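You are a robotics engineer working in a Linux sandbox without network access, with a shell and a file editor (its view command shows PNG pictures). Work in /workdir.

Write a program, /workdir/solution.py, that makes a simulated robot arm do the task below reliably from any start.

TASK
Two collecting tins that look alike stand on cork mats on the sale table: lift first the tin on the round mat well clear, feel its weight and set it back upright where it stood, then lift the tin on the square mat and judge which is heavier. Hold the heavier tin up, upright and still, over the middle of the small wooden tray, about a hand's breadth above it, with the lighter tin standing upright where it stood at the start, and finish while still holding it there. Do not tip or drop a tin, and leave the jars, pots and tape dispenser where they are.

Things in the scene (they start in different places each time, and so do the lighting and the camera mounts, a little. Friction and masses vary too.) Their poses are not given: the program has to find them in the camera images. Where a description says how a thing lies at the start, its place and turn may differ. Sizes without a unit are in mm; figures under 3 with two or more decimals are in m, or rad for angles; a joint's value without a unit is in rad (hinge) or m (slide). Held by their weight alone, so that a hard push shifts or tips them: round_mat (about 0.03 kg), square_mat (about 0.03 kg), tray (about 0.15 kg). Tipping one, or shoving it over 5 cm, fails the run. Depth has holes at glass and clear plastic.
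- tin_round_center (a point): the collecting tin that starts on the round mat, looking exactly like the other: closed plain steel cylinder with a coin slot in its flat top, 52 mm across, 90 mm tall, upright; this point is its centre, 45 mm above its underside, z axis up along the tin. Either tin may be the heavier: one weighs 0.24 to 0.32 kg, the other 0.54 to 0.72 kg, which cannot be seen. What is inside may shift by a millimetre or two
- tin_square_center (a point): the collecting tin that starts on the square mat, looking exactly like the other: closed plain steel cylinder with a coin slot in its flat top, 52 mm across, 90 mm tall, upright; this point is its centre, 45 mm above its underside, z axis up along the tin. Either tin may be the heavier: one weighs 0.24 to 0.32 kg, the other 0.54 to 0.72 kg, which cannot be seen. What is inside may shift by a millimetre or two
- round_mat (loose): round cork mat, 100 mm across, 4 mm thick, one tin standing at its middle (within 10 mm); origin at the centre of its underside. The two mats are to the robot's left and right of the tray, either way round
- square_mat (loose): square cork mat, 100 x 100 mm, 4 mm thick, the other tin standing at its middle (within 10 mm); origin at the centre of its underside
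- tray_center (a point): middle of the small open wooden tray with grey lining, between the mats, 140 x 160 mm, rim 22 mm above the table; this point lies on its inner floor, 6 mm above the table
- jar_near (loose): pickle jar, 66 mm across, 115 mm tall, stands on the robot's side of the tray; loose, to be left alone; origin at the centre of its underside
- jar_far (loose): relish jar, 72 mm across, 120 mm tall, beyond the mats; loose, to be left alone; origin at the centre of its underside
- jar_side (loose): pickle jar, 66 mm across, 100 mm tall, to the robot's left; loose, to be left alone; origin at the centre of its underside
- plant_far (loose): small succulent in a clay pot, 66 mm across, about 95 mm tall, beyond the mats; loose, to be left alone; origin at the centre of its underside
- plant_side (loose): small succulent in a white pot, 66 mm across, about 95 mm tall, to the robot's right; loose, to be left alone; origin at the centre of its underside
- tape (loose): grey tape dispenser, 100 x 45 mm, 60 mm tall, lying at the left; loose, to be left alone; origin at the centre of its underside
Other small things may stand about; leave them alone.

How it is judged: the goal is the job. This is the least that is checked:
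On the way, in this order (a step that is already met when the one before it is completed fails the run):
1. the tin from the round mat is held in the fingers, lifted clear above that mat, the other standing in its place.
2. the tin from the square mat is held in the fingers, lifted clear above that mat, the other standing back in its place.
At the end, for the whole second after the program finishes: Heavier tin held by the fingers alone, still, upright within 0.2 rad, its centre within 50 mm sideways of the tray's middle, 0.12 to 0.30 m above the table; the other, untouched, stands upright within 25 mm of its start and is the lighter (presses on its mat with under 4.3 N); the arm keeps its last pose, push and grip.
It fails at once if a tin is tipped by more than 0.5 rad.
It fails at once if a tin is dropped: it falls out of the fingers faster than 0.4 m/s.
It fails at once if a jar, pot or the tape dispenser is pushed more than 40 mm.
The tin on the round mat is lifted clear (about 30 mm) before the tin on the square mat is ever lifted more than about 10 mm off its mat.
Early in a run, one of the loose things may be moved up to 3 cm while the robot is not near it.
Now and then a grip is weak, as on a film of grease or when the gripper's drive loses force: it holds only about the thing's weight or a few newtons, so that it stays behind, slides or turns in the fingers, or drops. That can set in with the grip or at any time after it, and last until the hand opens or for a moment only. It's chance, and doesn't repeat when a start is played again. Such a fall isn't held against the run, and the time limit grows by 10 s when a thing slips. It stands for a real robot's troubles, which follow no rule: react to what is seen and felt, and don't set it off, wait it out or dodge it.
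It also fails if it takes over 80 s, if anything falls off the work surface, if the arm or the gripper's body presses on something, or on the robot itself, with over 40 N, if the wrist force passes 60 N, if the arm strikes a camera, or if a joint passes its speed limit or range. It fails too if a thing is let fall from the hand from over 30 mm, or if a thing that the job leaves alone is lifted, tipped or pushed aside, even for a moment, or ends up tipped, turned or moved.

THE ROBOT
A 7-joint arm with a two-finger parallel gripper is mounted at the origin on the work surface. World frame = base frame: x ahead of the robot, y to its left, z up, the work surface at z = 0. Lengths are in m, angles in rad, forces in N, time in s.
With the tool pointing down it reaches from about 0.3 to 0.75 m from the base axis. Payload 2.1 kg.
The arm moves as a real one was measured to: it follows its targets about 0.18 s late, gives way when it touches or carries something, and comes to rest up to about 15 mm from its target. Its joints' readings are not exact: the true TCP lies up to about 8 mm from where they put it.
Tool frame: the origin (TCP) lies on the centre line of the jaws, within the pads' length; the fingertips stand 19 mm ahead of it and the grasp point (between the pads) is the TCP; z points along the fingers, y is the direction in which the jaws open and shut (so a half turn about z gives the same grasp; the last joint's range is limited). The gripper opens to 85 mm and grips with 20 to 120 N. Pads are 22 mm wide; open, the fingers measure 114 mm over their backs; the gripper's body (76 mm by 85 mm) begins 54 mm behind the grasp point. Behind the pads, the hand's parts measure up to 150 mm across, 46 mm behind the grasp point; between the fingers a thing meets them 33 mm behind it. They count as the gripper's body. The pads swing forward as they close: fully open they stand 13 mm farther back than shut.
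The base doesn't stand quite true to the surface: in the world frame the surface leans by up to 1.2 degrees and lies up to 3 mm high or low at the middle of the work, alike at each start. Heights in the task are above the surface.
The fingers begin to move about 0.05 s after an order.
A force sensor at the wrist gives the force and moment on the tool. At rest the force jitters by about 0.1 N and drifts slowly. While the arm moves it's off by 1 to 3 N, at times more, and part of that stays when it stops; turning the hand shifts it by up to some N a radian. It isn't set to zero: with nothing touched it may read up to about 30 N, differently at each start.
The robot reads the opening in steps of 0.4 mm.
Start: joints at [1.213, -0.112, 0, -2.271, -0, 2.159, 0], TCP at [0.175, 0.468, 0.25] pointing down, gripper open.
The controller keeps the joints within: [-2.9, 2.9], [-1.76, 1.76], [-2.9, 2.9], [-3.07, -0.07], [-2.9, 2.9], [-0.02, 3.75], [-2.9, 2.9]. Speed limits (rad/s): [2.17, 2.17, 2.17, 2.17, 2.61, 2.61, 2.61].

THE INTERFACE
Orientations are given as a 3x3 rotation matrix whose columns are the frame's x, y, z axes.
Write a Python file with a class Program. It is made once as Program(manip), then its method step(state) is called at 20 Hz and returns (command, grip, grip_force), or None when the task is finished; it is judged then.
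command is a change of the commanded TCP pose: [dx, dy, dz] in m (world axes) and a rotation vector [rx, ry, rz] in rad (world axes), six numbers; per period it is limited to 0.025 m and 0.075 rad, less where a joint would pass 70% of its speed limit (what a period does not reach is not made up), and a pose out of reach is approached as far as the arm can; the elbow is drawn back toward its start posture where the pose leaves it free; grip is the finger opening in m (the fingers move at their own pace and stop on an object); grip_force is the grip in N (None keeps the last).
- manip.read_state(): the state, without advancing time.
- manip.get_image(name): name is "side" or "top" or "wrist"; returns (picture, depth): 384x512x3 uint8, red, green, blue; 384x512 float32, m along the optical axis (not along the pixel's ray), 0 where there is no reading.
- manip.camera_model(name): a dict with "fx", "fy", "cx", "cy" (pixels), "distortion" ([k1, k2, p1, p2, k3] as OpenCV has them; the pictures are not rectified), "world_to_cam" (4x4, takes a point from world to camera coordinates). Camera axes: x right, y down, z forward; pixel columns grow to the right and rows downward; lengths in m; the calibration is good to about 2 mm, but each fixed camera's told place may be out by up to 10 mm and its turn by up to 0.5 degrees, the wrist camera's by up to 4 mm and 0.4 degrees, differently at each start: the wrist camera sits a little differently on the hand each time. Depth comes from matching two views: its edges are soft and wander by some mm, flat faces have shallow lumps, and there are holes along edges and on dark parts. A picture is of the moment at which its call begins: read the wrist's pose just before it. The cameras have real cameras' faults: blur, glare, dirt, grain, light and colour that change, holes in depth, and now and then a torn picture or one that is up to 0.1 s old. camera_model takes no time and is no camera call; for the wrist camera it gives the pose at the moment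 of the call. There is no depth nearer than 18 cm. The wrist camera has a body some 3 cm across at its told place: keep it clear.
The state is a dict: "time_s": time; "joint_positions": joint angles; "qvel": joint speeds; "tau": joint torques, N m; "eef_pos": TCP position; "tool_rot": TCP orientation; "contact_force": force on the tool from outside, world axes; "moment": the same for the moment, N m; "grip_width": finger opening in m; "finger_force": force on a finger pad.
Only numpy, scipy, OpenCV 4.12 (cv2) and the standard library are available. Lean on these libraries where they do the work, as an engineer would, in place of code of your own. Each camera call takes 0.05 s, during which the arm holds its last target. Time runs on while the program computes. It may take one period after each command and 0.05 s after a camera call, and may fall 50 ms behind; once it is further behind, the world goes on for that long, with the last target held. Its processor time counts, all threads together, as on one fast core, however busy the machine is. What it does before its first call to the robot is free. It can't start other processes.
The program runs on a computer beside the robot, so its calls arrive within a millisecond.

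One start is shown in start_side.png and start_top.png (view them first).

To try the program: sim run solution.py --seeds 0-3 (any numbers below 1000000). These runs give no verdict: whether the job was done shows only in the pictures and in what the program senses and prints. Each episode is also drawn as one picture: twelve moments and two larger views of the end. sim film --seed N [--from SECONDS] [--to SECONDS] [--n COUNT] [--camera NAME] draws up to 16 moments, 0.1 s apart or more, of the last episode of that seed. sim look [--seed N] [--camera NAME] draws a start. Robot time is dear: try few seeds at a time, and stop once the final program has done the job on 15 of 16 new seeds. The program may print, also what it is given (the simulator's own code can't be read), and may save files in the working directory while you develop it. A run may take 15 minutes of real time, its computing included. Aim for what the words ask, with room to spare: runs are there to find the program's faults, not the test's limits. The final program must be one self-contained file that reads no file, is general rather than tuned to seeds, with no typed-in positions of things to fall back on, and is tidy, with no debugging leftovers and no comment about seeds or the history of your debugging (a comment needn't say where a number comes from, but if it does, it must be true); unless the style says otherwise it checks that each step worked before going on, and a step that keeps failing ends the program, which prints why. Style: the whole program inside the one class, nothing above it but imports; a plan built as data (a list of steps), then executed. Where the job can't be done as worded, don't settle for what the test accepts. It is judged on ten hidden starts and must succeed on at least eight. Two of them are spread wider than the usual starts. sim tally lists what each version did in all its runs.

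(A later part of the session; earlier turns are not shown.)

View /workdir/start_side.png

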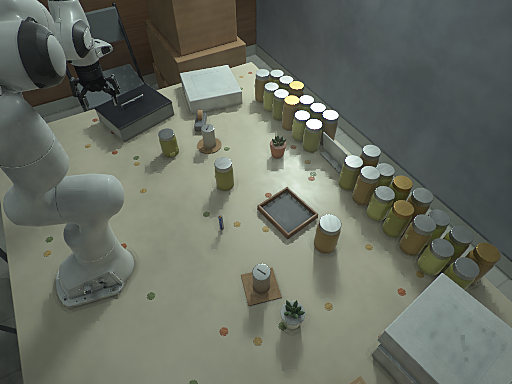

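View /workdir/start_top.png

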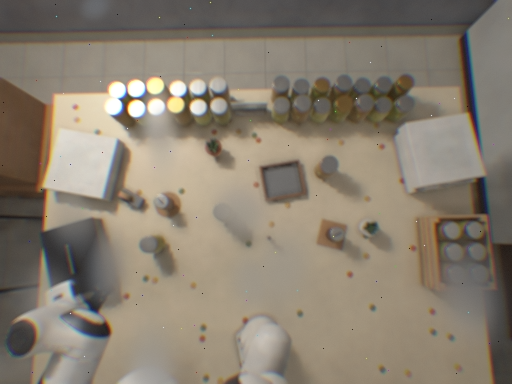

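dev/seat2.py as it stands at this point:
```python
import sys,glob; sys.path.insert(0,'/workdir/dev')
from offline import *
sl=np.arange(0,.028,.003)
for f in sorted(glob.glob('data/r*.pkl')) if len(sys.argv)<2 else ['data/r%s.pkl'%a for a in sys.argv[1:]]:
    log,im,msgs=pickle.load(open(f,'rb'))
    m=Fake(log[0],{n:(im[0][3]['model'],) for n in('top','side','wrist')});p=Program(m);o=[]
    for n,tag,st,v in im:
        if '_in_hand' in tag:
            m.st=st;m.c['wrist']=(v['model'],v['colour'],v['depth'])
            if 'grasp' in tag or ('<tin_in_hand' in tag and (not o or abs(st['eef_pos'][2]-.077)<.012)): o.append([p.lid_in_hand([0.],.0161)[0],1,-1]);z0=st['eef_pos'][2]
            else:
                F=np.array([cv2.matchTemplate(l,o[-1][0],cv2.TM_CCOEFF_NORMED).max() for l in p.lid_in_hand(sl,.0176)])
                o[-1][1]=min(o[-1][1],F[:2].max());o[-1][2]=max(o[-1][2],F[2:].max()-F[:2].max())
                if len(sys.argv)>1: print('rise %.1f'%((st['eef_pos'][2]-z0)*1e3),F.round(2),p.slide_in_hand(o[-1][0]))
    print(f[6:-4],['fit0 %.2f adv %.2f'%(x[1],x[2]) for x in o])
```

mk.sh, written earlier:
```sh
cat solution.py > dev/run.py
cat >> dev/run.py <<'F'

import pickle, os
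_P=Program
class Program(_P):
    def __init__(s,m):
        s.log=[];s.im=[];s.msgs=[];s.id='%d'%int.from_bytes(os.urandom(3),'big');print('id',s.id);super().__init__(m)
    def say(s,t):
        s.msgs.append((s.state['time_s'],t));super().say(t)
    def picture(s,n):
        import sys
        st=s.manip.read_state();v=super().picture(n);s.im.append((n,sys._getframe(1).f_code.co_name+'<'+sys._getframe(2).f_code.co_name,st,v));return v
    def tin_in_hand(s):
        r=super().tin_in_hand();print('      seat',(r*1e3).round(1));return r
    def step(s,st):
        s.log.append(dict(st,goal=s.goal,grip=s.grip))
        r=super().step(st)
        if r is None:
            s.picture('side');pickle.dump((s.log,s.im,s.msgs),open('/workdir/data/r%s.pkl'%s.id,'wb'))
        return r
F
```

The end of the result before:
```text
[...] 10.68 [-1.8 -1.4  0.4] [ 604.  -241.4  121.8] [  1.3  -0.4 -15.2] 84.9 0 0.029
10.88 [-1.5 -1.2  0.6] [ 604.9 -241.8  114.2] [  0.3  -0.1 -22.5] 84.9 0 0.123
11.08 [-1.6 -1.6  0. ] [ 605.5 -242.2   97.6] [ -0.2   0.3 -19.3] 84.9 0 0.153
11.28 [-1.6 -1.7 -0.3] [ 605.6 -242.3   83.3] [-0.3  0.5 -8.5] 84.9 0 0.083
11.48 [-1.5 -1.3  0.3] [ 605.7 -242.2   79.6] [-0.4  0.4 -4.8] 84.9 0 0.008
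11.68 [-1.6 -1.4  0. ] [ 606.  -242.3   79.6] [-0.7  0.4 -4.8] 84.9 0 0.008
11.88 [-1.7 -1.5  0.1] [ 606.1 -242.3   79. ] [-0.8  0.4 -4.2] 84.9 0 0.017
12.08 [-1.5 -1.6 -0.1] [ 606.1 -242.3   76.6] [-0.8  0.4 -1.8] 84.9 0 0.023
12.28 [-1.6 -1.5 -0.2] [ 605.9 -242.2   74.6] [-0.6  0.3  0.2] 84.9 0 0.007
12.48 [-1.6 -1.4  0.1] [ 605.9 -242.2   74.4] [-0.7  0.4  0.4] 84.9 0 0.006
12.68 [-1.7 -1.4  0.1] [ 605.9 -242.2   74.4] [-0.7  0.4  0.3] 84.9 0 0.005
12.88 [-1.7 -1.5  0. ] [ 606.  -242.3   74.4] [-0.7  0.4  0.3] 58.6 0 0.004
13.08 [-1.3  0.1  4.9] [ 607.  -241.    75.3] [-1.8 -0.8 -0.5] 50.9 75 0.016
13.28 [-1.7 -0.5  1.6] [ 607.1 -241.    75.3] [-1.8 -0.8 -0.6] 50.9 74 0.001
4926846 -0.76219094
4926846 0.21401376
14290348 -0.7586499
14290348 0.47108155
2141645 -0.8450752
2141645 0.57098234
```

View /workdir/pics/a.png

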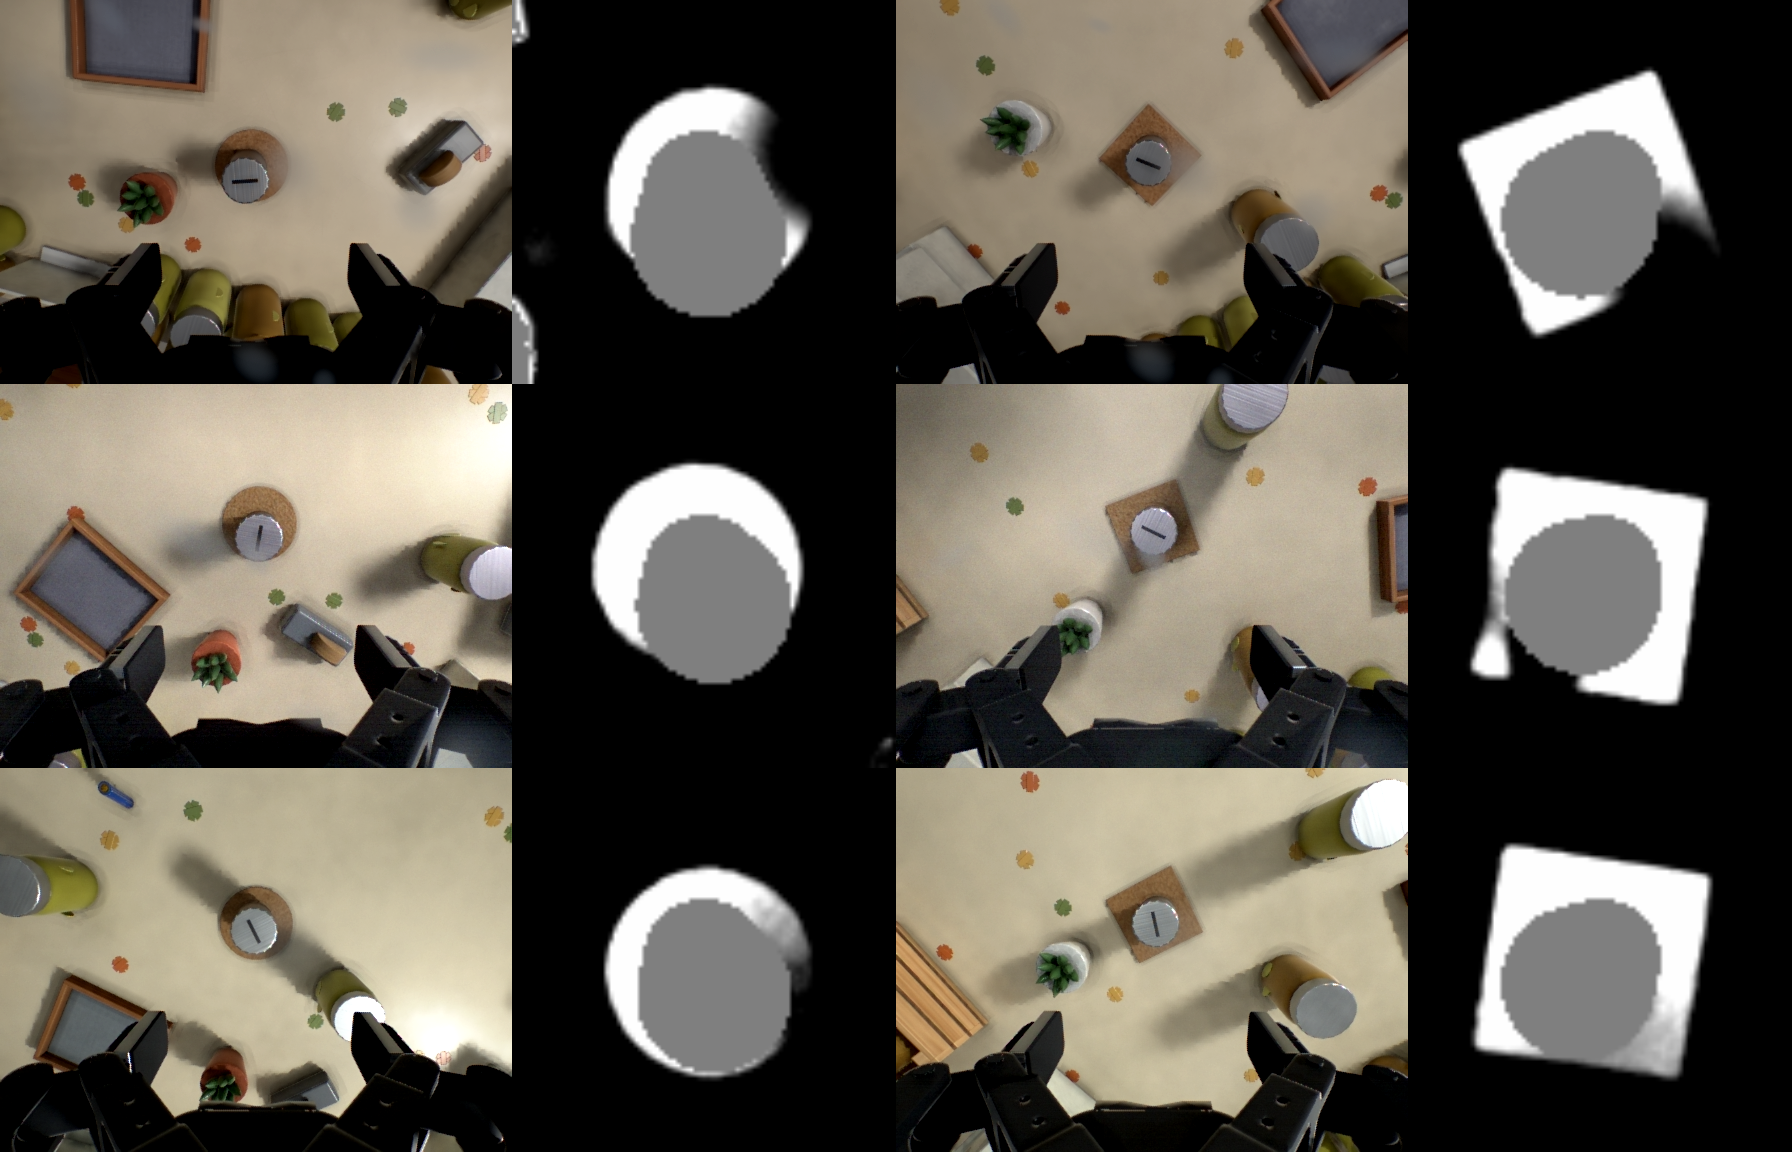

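```bash
cd /workdir; sh dev/mk.sh; cp dev/run.py dev/injD.py; cat >> dev/injD.py <<'F'
_Q=Program
class Program(_Q):
    phase=0
    def step(s,st):
        if s.phase==1: st=dict(st,finger_force=70.)
        r=super().step(st)
        if r is None: return r
        if s.phase==0 and s.held is not None: s.phase=1;print('INJECT',st['time_s'])
        if s.phase==1 and s.held is None: s.phase=2
        return (r[0],.0545,r[2]) if s.phase==1 else r
F
echo 20 > dev/tmax; sim run dev/injD.py --seeds 15,106,103 | tee o.txt; python3 dev/seat2.py $(awk '/ id /{print $2}' o.txt)
```

```text
seed 15: ran (21.37 s, 0.07 s of it while the program computed)
  peaks (forces smoothed over 0.04 s; joint_speed as a share of its limit): {'wrist_N': 6.65, 'joint_speed': 0.49}
  printed:
    id 9950173
    [  4.8 s] round mat: tin at [0.57  0.387 0.106], squareness -0.74
    [  4.8 s] square mat: tin at [ 0.629 -0.183  0.101], squareness 0.75
    INJECT 11.975
    [ 16.2 s] lift_and_weigh(round) failed: the tin slid 12 mm in the fingers
seed 106: ran (21.37 s, 0.07 s of it while the program computed)
  peaks (forces smoothed over 0.04 s; joint_speed as a share of its limit): {'wrist_N': 6.38, 'joint_speed': 0.34}
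  printed:
    id 6099167
    [  4.6 s] round mat: tin at [ 0.558 -0.193  0.096], squareness -0.79
    [  4.6 s] square mat: tin at [0.505 0.325 0.1  ], squareness 0.81
    INJECT 11.3167
    [ 15.7 s] lift_and_weigh(round) failed: the tin slid 18 mm in the fingers
seed 103: ran (21.35 s, 0.1 s of it while the program computed)
  peaks (forces smoothed over 0.04 s; joint_speed as a share of its limit): {'wrist_N': 5.11, 'joint_speed': 0.5}
  printed:
    id 16157312
    [  5.2 s] round mat: tin at [ 0.605 -0.244  0.095], squareness -0.67
    [  5.2 s] square mat: tin at [0.485 0.123 0.095], squareness 0.89
    INJECT 13.3
    [ 17.6 s] lift_and_weigh(round) failed: the tin slid 18 mm in the fingers
seed 15 drawn, picture: /workdir/pics/film_39_15.png
seed 103 drawn, picture: /workdir/pics/film_39_103.png
seed 106 drawn, picture: /workdir/pics/film_39_106.png
3 run
rise 4.0 [0.32 0.78 0.89 0.93 0.41 0.11 0.16 0.16 0.16 0.15] 0.009000000000000001
rise 6.9 [0.19 0.26 0.71 0.89 0.93 0.59 0.12 0.15 0.15 0.15] 0.012
9950173 ['fit0 0.26 adv 0.67']
rise 11.2 [ 0.05  0.03 -0.05  0.29  0.9   0.89  0.86  0.17  0.03  0.12] 0.012
rise 15.2 [ 0.05  0.04  0.03  0.03 -0.06  0.76  0.91  0.89  0.67 -0.01] 0.018000000000000002
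6099167 ['fit0 0.05 adv 0.86']
rise 10.5 [ 0.09  0.09 -0.03  0.53  0.92  0.92  0.85  0.1   0.12  0.14] 0.012
rise 14.5 [ 0.06  0.08  0.08  0.07  0.23  0.86  0.93  0.92  0.58 -0.06] 0.018000000000000002
16157312 ['fit0 0.08 adv 0.85']
```

```bash
cd /workdir; sed -n '395,$p' solution.py; sim run solution.py --seeds 200-207 | grep -v "squareness\|is the heavier\|drawn\|printed"
```

```text
        travel = np.asarray(target) - start
        turn = 0.0 if yaw is None else yaw - start_yaw
        cruise = max(np.linalg.norm(travel) / speed, abs(turn) / 1.2)
        pace = np.convolve(np.ones(int(cruise / self.PERIOD) + 1), np.hanning(10)[1:-1])
        trim = (1, 1, 0) if self.apart(target, start) < 0.02 else (0, 0, 0)
        for share in np.cumsum(pace) / pace.sum():
            yield from self.go(start + share * travel, start_yaw + share * turn, trim)
            if watch:
                watch()

    def settle(self, tolerance, watch=None):
        """Trim the arm onto its goal and let it come to rest."""
        for count in range(40):
            error = np.linalg.norm(self.goal - self.state["eef_pos"])
            if count >= 3 and error < tolerance and self.speed < 0.008:
                return
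            for command in self.go(self.goal, trim=count >= 3 and error > 0.8 * tolerance):
                if count >= 3:
                    twist = Rotation.from_matrix(self.tool_rot() @ self.state["tool_rot"].T).as_rotvec()
                    command[3:] = 0.1 * (twist - np.clip(twist, -0.03, 0.03))
                yield command
            if watch:
                watch()

    def look_down_on(self, point, attempt=0):
        """Take a wide wrist view of `point`; later attempts look from one side."""
        if self.goal[2] < 0.19:
            yield from self.move([*self.goal[:2], 0.21], speed=0.18)
        angle = self.azimuth(point) + (0.0, 0.13, -0.13)[attempt]
        radius = np.clip(np.hypot(*point[:2]) + 0.03, 0.35, 0.69)
        yield from self.move([radius * np.cos(angle), radius * np.sin(angle), self.VIEW_Z], angle)
        yield from self.settle(0.02)
        return self.capture("wrist")

    def free_yaw(self, view, top):
        """The turn of the hand that keeps it farthest from the tin's neighbours."""
        clouds = [v["points"][v["height"] > 0.04][::3, :2] - top[:2] for v in (view, self.overview[0])]
        near = np.vstack([cloud[(np.hypot(*cloud.T) > least) & (np.hypot(*cloud.T) < 0.15)]
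                          for cloud, least in zip(clouds, (0.042, 0.075))] + [[1.0, 1.0]])

        def merit(turn):
            gaps = np.sort((np.abs(self.turned(near, self.azimuth(top) + turn)) - self.HAND_HALF_SIZE).max(axis=1))
            return min(gaps[min(5, len(gaps) - 1)], 0.035) - 0.003 * abs(turn)

        return self.azimuth(top) + max(np.radians(np.arange(-90, 91, 10)), key=merit)

    # ------------------------------------------------------------ perception

    @staticmethod
    def intrinsics(model):
        return np.array([[model["fx"], 0, model["cx"]], [0, model["fy"], model["cy"]], [0, 0, 1]])

    def pixel_rays(self, name):
        model = self.manip.camera_model(name)
        pixels = np.mgrid[:512, :384].T.reshape(-1, 1, 2).astype(np.float32)
        flat = cv2.undistortPoints(pixels, self.intrinsics(model), np.asarray(model["distortion"]))
        return np.dstack([flat.reshape(384, 512, 2), np.ones((384, 512), np.float32)])

    def picture(self, name):
        model = self.manip.camera_model(name)
        colour, depth = self.manip.get_image(name)
        return {"model": model, "colour": colour, "depth": depth}

    def capture(self, name):
        """A picture with each pixel's world point and height above the table (NaN in holes)."""
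        view = self.picture(name)
        pose = np.linalg.inv(view["model"]["world_to_cam"])
        depth = np.where(view["depth"] > 0, view["depth"], np.nan)
        points = (self.rays[name] * depth[..., None]) @ pose[:3, :3].T + pose[:3, 3]
        low = points[::4, ::4].reshape(-1, 3)
        low = low[(np.abs(low[:, 2]) < 0.04) & (low[:, 0] > 0.1) & (np.hypot(*low[:, :2].T) < 0.85)]
        if len(low) < 200:
            raise RuntimeError(f"the {name} camera does not see the table")
        basis = np.c_[low[:, :2], np.ones(len(low))]
        keep = np.ones(len(low), bool)
        for _ in range(5):
            plane = np.linalg.lstsq(basis[keep], low[keep, 2], rcond=None)[0]
            residual = np.abs(basis @ plane - low[:, 2])
            keep = residual <= 2.5 * np.median(residual)
        height = points[..., 2] - points[..., :2] @ plane[:2] - plane[2]
        return dict(view, points=points, height=height, plane=plane, eye=pose[:3, 3])

    @staticmethod
    def on_table(view, xy, height=0.0):
        xy = np.asarray(xy)
        return np.concatenate([xy, (xy @ view["plane"][:2] + view["plane"][2] + height)[..., None]], -1)

    def sample(self, view, image, points):
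        """Values of `image` where the world `points` (rows x columns x 3) appear in it."""
        model = view["model"]
        local = points @ model["world_to_cam"][:3, :3].T + model["world_to_cam"][:3, 3]
        x, y = local[..., 0] / local[..., 2], local[..., 1] / local[..., 2]
        k1, k2, p1, p2, k3 = model["distortion"]
        r2 = x * x + y * y
        gain = 1 + r2 * (k1 + r2 * (k2 + r2 * k3))
        u = model["fx"] * (x * gain + 2 * p1 * x * y + p2 * (r2 + 2 * x * x)) + model["cx"]
        v = model["fy"] * (y * gain + 2 * p2 * x * y + p1 * (r2 + 2 * y * y)) + model["cy"]
        return cv2.remap(image.astype(np.float32), u.astype(np.float32), v.astype(np.float32), cv2.INTER_LINEAR)

    @staticmethod
    def grid(half_x, half_y, cell):
        """Offsets of a regular grid centred on zero, x along the rows."""
        nx, ny = int(half_x / cell), int(half_y / cell)
        return np.moveaxis(np.mgrid[-nx:nx + 1, -ny:ny + 1], 0, -1) * cell

    def tall_blobs(self, view):
        """Things about as tall as a tin: middle, height and width of each one's top."""
        tall = (view["height"] > 0.075) & (view["height"] < 0.16) & (np.abs(view["points"]).max(-1) < 0.9)
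        xy, heights = view["points"][tall][:, :2], view["height"][tall]
        cells = tuple(((xy + 0.9) / 0.005).astype(int).T)
        taken = np.zeros((361, 361), bool)
        taken[cells] = True
        labels = ndimage.label(ndimage.binary_dilation(taken))[0][cells]
        blobs = []
        for label in np.flatnonzero(np.bincount(labels) >= 25):
            own = labels == label
            own &= heights > np.percentile(heights[own], 80) - 0.008
            centre, radius = cv2.minEnclosingCircle(xy[own].astype(np.float32))
            height = np.median(heights[own])
            blobs.append({"top": self.on_table(view, centre, height), "height": height, "width": 2 * radius})
        return blobs

    def find_slot(self, view, middle, reach):
        """Find the dark coin slot level with `middle` and within `reach` of it.
        Returns its contrast and the point at its middle."""
        cell = 0.0005
        offsets = self.grid(reach + 0.02, reach + 0.02, cell)
        grey = np.log(self.sample(view, view["colour"].mean(axis=2), middle + offsets @ np.eye(2, 3)) + 6)
        within = (np.linalg.norm(offsets, axis=2) <= reach).astype(np.uint8)
        size = len(grey)
        shift = lambda image, along, across: np.roll(image, (round(along / cell), round(across / cell)), (0, 1))
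        best = (-np.inf, None)
        for degrees in np.arange(0, 180, 7.5):
            turn = cv2.getRotationMatrix2D((size // 2, size // 2), degrees, 1)
            upright = cv2.warpAffine(grey, turn, (size, size), borderMode=cv2.BORDER_REPLICATE)
            bars, dots = cv2.blur(upright, (5, 23)), cv2.blur(upright, (7, 5))
            contrasts = []
            for end in (-1, 1):  # each half of the slot is darker than its flanks and the lid beyond it
                along = end * 0.55 * self.SLOT_HALF
                slot = shift(bars, along, 0)
                contrasts.append(np.minimum(shift(bars, along, 0.004), shift(bars, along, -0.004)) - slot)
                contrasts.append(shift(dots, end * (self.SLOT_HALF + 0.003), 0) - slot)
            scores = (np.min(contrasts, axis=0) + np.mean(contrasts, axis=0)) / 2
            _, score, _, peak = cv2.minMaxLoc(scores, within)
            if score > best[0]:
                column, row = cv2.invertAffineTransform(turn) @ [*peak, 1] - size // 2
                best = (score, middle + np.array([row, column, 0]) * cell)
        return best

    def tin_near(self, view, guess, reach):
        """Middle of the top of the upright tin nearest `guess` in a wrist view, or None."""
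        blobs = [blob for blob in self.tall_blobs(view)
                 if 0.084 < blob["height"] < 0.098 and 0.048 < blob["width"] < 0.060
                 and self.apart(blob["top"], guess) < reach]
        if blobs:
            return min(blobs, key=lambda blob: self.apart(blob["top"], guess))["top"]
        # Glare can leave the lid without depth; its coin slot still shows.
        height = self.TIN_HEIGHT + self.MAT_HEIGHT
        contrast, top = self.find_slot(view, self.on_table(view, guess[:2], height), 0.05)
        lid = self.on_table(view, top[:2] + self.grid(0.014, 0.014, 0.002), height)
        misfit = np.abs(self.sample(view, view["height"], lid) - height)
        glare = np.isnan(misfit) & (self.sample(view, view["colour"], lid).max(axis=2) > 180)
        return top if contrast > 0.3 and np.mean(glare | (misfit < 0.008)) > 0.6 else None

    def lid_in_hand(self, slides, half):
        """Edge pictures of the held tin's lid, seen square on, one for each supposed slide."""
        state = self.manip.read_state()
        view = self.picture("wrist")
        axes = state["tool_rot"].T
        grey = np.log(view["colour"].mean(axis=2, dtype=np.float32) + 12)
        plane = state["eef_pos"] + self.grid(half, half, 0.0005) @ axes[:2]
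        lids = [self.sample(view, grey, plane + (slide - self.GRASP_DEPTH) * axes[2]) for slide in slides]
        return [cv2.GaussianBlur(lid, (0, 0), 1.5) - cv2.GaussianBlur(lid, (0, 0), 3.5) for lid in lids]

    def slide_in_hand(self, gripped_lid):
        """How far the tin has slid since `gripped_lid` was taken; zero unless the picture is clear on it."""
        slides = np.arange(0, 0.028, 0.003)
        fits = np.array([cv2.matchTemplate(lid, gripped_lid, cv2.TM_CCOEFF_NORMED).max()
                         for lid in self.lid_in_hand(slides, 0.0176)])
        return slides[fits.argmax()] if fits.max() > max(0.5, fits[:2].max() + 0.1) else 0.0

    def cork_map(self, view, top, cell=0.002):
        """The table around a tin: +1 on cork, -1 beside it, 0 where hidden. None if there is no mat."""
        offsets = self.grid(0.09, 0.09, cell)
        ground = self.on_table(view, top[:2] + offsets, self.MAT_HEIGHT)
        colour = self.sample(view, cv2.GaussianBlur(view["colour"], (0, 0), 1), ground)
        seen = (colour.max(axis=2) > 12) & ~(self.sample(view, view["height"], ground) > 0.012)
        for share in np.linspace(0, 1, 8) * self.TIN_HEIGHT / (view["eye"][2] - ground[..., 2].mean()):
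            sight = ground + share * (view["eye"] - ground)
            seen &= np.linalg.norm(sight[..., :2] - top[:2], axis=2) > self.TIN_RADIUS + 0.003
        redness = np.log((colour[..., 0] + 4) / (colour[..., 1:].mean(axis=2) + 4))
        radius = np.linalg.norm(offsets, axis=2)
        on_mat, off_mat = seen & (radius < 0.042), seen & (radius > 0.078)
        if min(on_mat.sum(), off_mat.sum()) < 50:
            return None
        cork, table = np.median(redness[on_mat]), np.median(redness[off_mat])
        if cork - table < 0.08:
            return None
        return (np.clip((2 * redness - cork - table) / (0.5 * (cork - table)), -1, 1) * seen).astype(np.float32)

    def mat_squareness(self, view, top, cell=0.002):
        """About +1 for a square mat under the tin, -1 for a round one, None for no mat."""
        vote = self.cork_map(view, top, cell)
        if vote is None:
            return None
        patch = self.grid(0.074, 0.074, cell)
        fit = lambda shape: cv2.matchTemplate(vote, shape.astype(np.float32), cv2.TM_CCORR).max()
        round_fit = fit(np.linalg.norm(patch, axis=2) < self.MAT_HALF)
        square_fit = max(fit(np.abs(self.turned(patch, angle)).max(axis=2) < self.MAT_HALF)
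                         for angle in np.radians(np.arange(0, 90, 5)))
        return (square_fit - round_fit) * cell ** 2 / ((4 - np.pi) * self.MAT_HALF ** 2)

    @staticmethod
    def turned(offsets, angle):
        return offsets @ [[np.cos(angle), -np.sin(angle)], [np.sin(angle), np.cos(angle)]]

    def fit_tray(self, view, middle, half, cell):
        """Match the tray's raised rim to the heights within `half` of `middle`.
        Returns the fit (1 is perfect) and the point of the table under the tray's middle."""
        patch = self.grid(0.125, 0.125, cell)
        xy = middle + self.grid(half[0] + 0.125, half[1] + 0.125, cell)
        height = self.sample(view, view["height"], self.on_table(view, xy, self.TRAY_RIM - 0.002))
        relief = np.where(height < 0.032, np.clip(height / self.TRAY_RIM, 0, 1), 0).astype(np.float32)
        best = (-np.inf, None)
        for angle in np.radians(np.arange(0, 180, 6)):
            outside = (np.abs(self.turned(patch, angle)) - self.TRAY_HALF).max(axis=2)
            rim = (outside > -0.008) & (outside < 0)
            around = (outside > 0.008) & (outside < 0.018)
            floor = outside < -0.018
            shape = rim / rim.sum() - 0.8 * around / around.sum() - 0.2 * floor / floor.sum()
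            scores = cv2.matchTemplate(relief, shape.astype(np.float32), cv2.TM_CCORR)
            _, score, _, (column, row) = cv2.minMaxLoc(scores)
            if score > best[0]:
                best = (score, xy[row + len(patch) // 2, column + len(patch) // 2])
        return best[0], self.on_table(view, best[1])
seed 200: ran (49.17 s, 0.22 s of it while the program computed)
  peaks (forces smoothed over 0.04 s; joint_speed as a share of its limit): {'wrist_N': 7.68, 'joint_speed': 0.43}
    [ 14.4 s] the round mat's tin weighs 6.31 N
    [ 18.9 s] the round mat's tin stands 5 mm from its place
    [ 20.7 s] tray at [ 0.487 -0.049 -0.   ], fit 0.70
    [ 28.9 s] the square mat's tin weighs 3.19 N
    [ 33.2 s] the square mat's tin stands 4 mm from its place
    [ 42.7 s] the round mat's tin weighs 6.37 N
    [ 47.8 s] 6.5 N held 3 mm from the tray's middle
    [ 47.8 s] done: holding the heavier tin over the tray
seed 201: ran (48.88 s, 0.38 s of it while the program computed)
  peaks (forces smoothed over 0.04 s; joint_speed as a share of its limit): {'wrist_N': 7.28, 'joint_speed': 0.41}
    [ 14.4 s] the round mat's tin weighs 6.10 N
    [ 18.9 s] the round mat's tin stands 5 mm from its place
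    [ 20.6 s] tray at [ 0.643 -0.07   0.004], fit 0.71
    [ 29.4 s] the square mat's tin weighs 2.75 N
    [ 33.7 s] the square mat's tin stands 3 mm from its place
    [ 43.0 s] the round mat's tin weighs 5.98 N
    [ 47.5 s] 6.0 N held 6 mm from the tray's middle
    [ 47.5 s] done: holding the heavier tin over the tray
seed 202: ran (34.54 s, 0.44 s of it while the program computed)
  peaks (forces smoothed over 0.04 s; joint_speed as a share of its limit): {'wrist_N': 7.03, 'joint_speed': 0.43}
    [ 14.1 s] the round mat's tin weighs 2.92 N
    [ 18.3 s] the round mat's tin stands 6 mm from its place
    [ 20.1 s] tray at [0.534 0.04  0.002], fit 0.77
    [ 28.7 s] the square mat's tin weighs 6.06 N
    [ 28.7 s] the round mat's tin stands 6 mm from its place
    [ 33.2 s] 5.9 N held 5 mm from the tray's middle
    [ 33.2 s] done: holding the heavier tin over the tray
seed 203: ran (47.53 s, 0.28 s of it while the program computed)
  peaks (forces smoothed over 0.04 s; joint_speed as a share of its limit): {'wrist_N': 6.85, 'joint_speed': 0.38}
    [ 13.4 s] the round mat's tin weighs 5.45 N
    [ 18.0 s] the round mat's tin stands 4 mm from its place
    [ 19.8 s] tray at [ 0.553 -0.077 -0.001], fit 0.77
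    [ 28.0 s] the square mat's tin weighs 2.65 N
    [ 32.3 s] the square mat's tin stands 2 mm from its place
    [ 41.5 s] the round mat's tin weighs 5.57 N
    [ 46.2 s] 5.4 N held 5 mm from the tray's middle
    [ 46.2 s] done: holding the heavier tin over the tray
seed 204: ran (50.15 s, 0.1 s of it while the program computed)
  peaks (forces smoothed over 0.04 s; joint_speed as a share of its limit): {'wrist_N': 8.28, 'joint_speed': 0.32}
    [ 14.8 s] the round mat's tin weighs 6.95 N
    [ 19.2 s] the round mat's tin stands 6 mm from its place
    [ 20.9 s] tray at [0.6   0.011 0.002], fit 0.68
    [ 30.1 s] the square mat's tin weighs 2.82 N
    [ 34.6 s] the square mat's tin stands 3 mm from its place
    [ 44.3 s] the round mat's tin weighs 6.98 N
    [ 48.8 s] 7.0 N held 5 mm from the tray's middle
    [ 48.8 s] done: holding the heavier tin over the tray
seed 205: ran (47.83 s, 0.17 s of it while the program computed)
  peaks (forces smoothed over 0.04 s; joint_speed as a share of its limit): {'wrist_N': 7.79, 'joint_speed': 0.39}
    [ 13.7 s] the round mat's tin weighs 6.29 N
    [ 18.4 s] the round mat's tin stands 6 mm from its place
    [ 20.1 s] tray at [0.624 0.036 0.008], fit 0.74
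    [ 28.5 s] the square mat's tin weighs 2.73 N
    [ 32.8 s] the square mat's tin stands 5 mm from its place
    [ 42.0 s] the round mat's tin weighs 6.42 N
    [ 46.5 s] 6.6 N held 6 mm from the tray's middle
    [ 46.5 s] done: holding the heavier tin over the tray
seed 206: ran (47.9 s, 0.15 s of it while the program computed)
  peaks (forces smoothed over 0.04 s; joint_speed as a share of its limit): {'wrist_N': 7.69, 'joint_speed': 0.58}
    [ 13.3 s] the round mat's tin weighs 6.59 N
    [ 17.9 s] the round mat's tin stands 3 mm from its place
    [ 19.6 s] tray at [ 0.599 -0.008  0.003], fit 0.80
    [ 28.9 s] the square mat's tin weighs 2.83 N
    [ 33.1 s] the square mat's tin stands 2 mm from its place
    [ 42.1 s] the round mat's tin weighs 6.50 N
    [ 46.5 s] 6.6 N held 5 mm from the tray's middle
    [ 46.5 s] done: holding the heavier tin over the tray
seed 207: ran (35.77 s, 0.27 s of it while the program computed)
  peaks (forces smoothed over 0.04 s; joint_speed as a share of its limit): {'wrist_N': 7.5, 'joint_speed': 0.5}
    [ 13.9 s] the round mat's tin weighs 3.20 N
    [ 18.2 s] the round mat's tin stands 6 mm from its place
    [ 19.7 s] tray at [0.609 0.038 0.006], fit 0.75
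    [ 29.0 s] the square mat's tin weighs 6.11 N
    [ 29.0 s] the round mat's tin stands 6 mm from its place
    [ 34.4 s] 5.9 N held 7 mm from the tray's middle
    [ 34.4 s] done: holding the heavier tin over the tray
8 run
```

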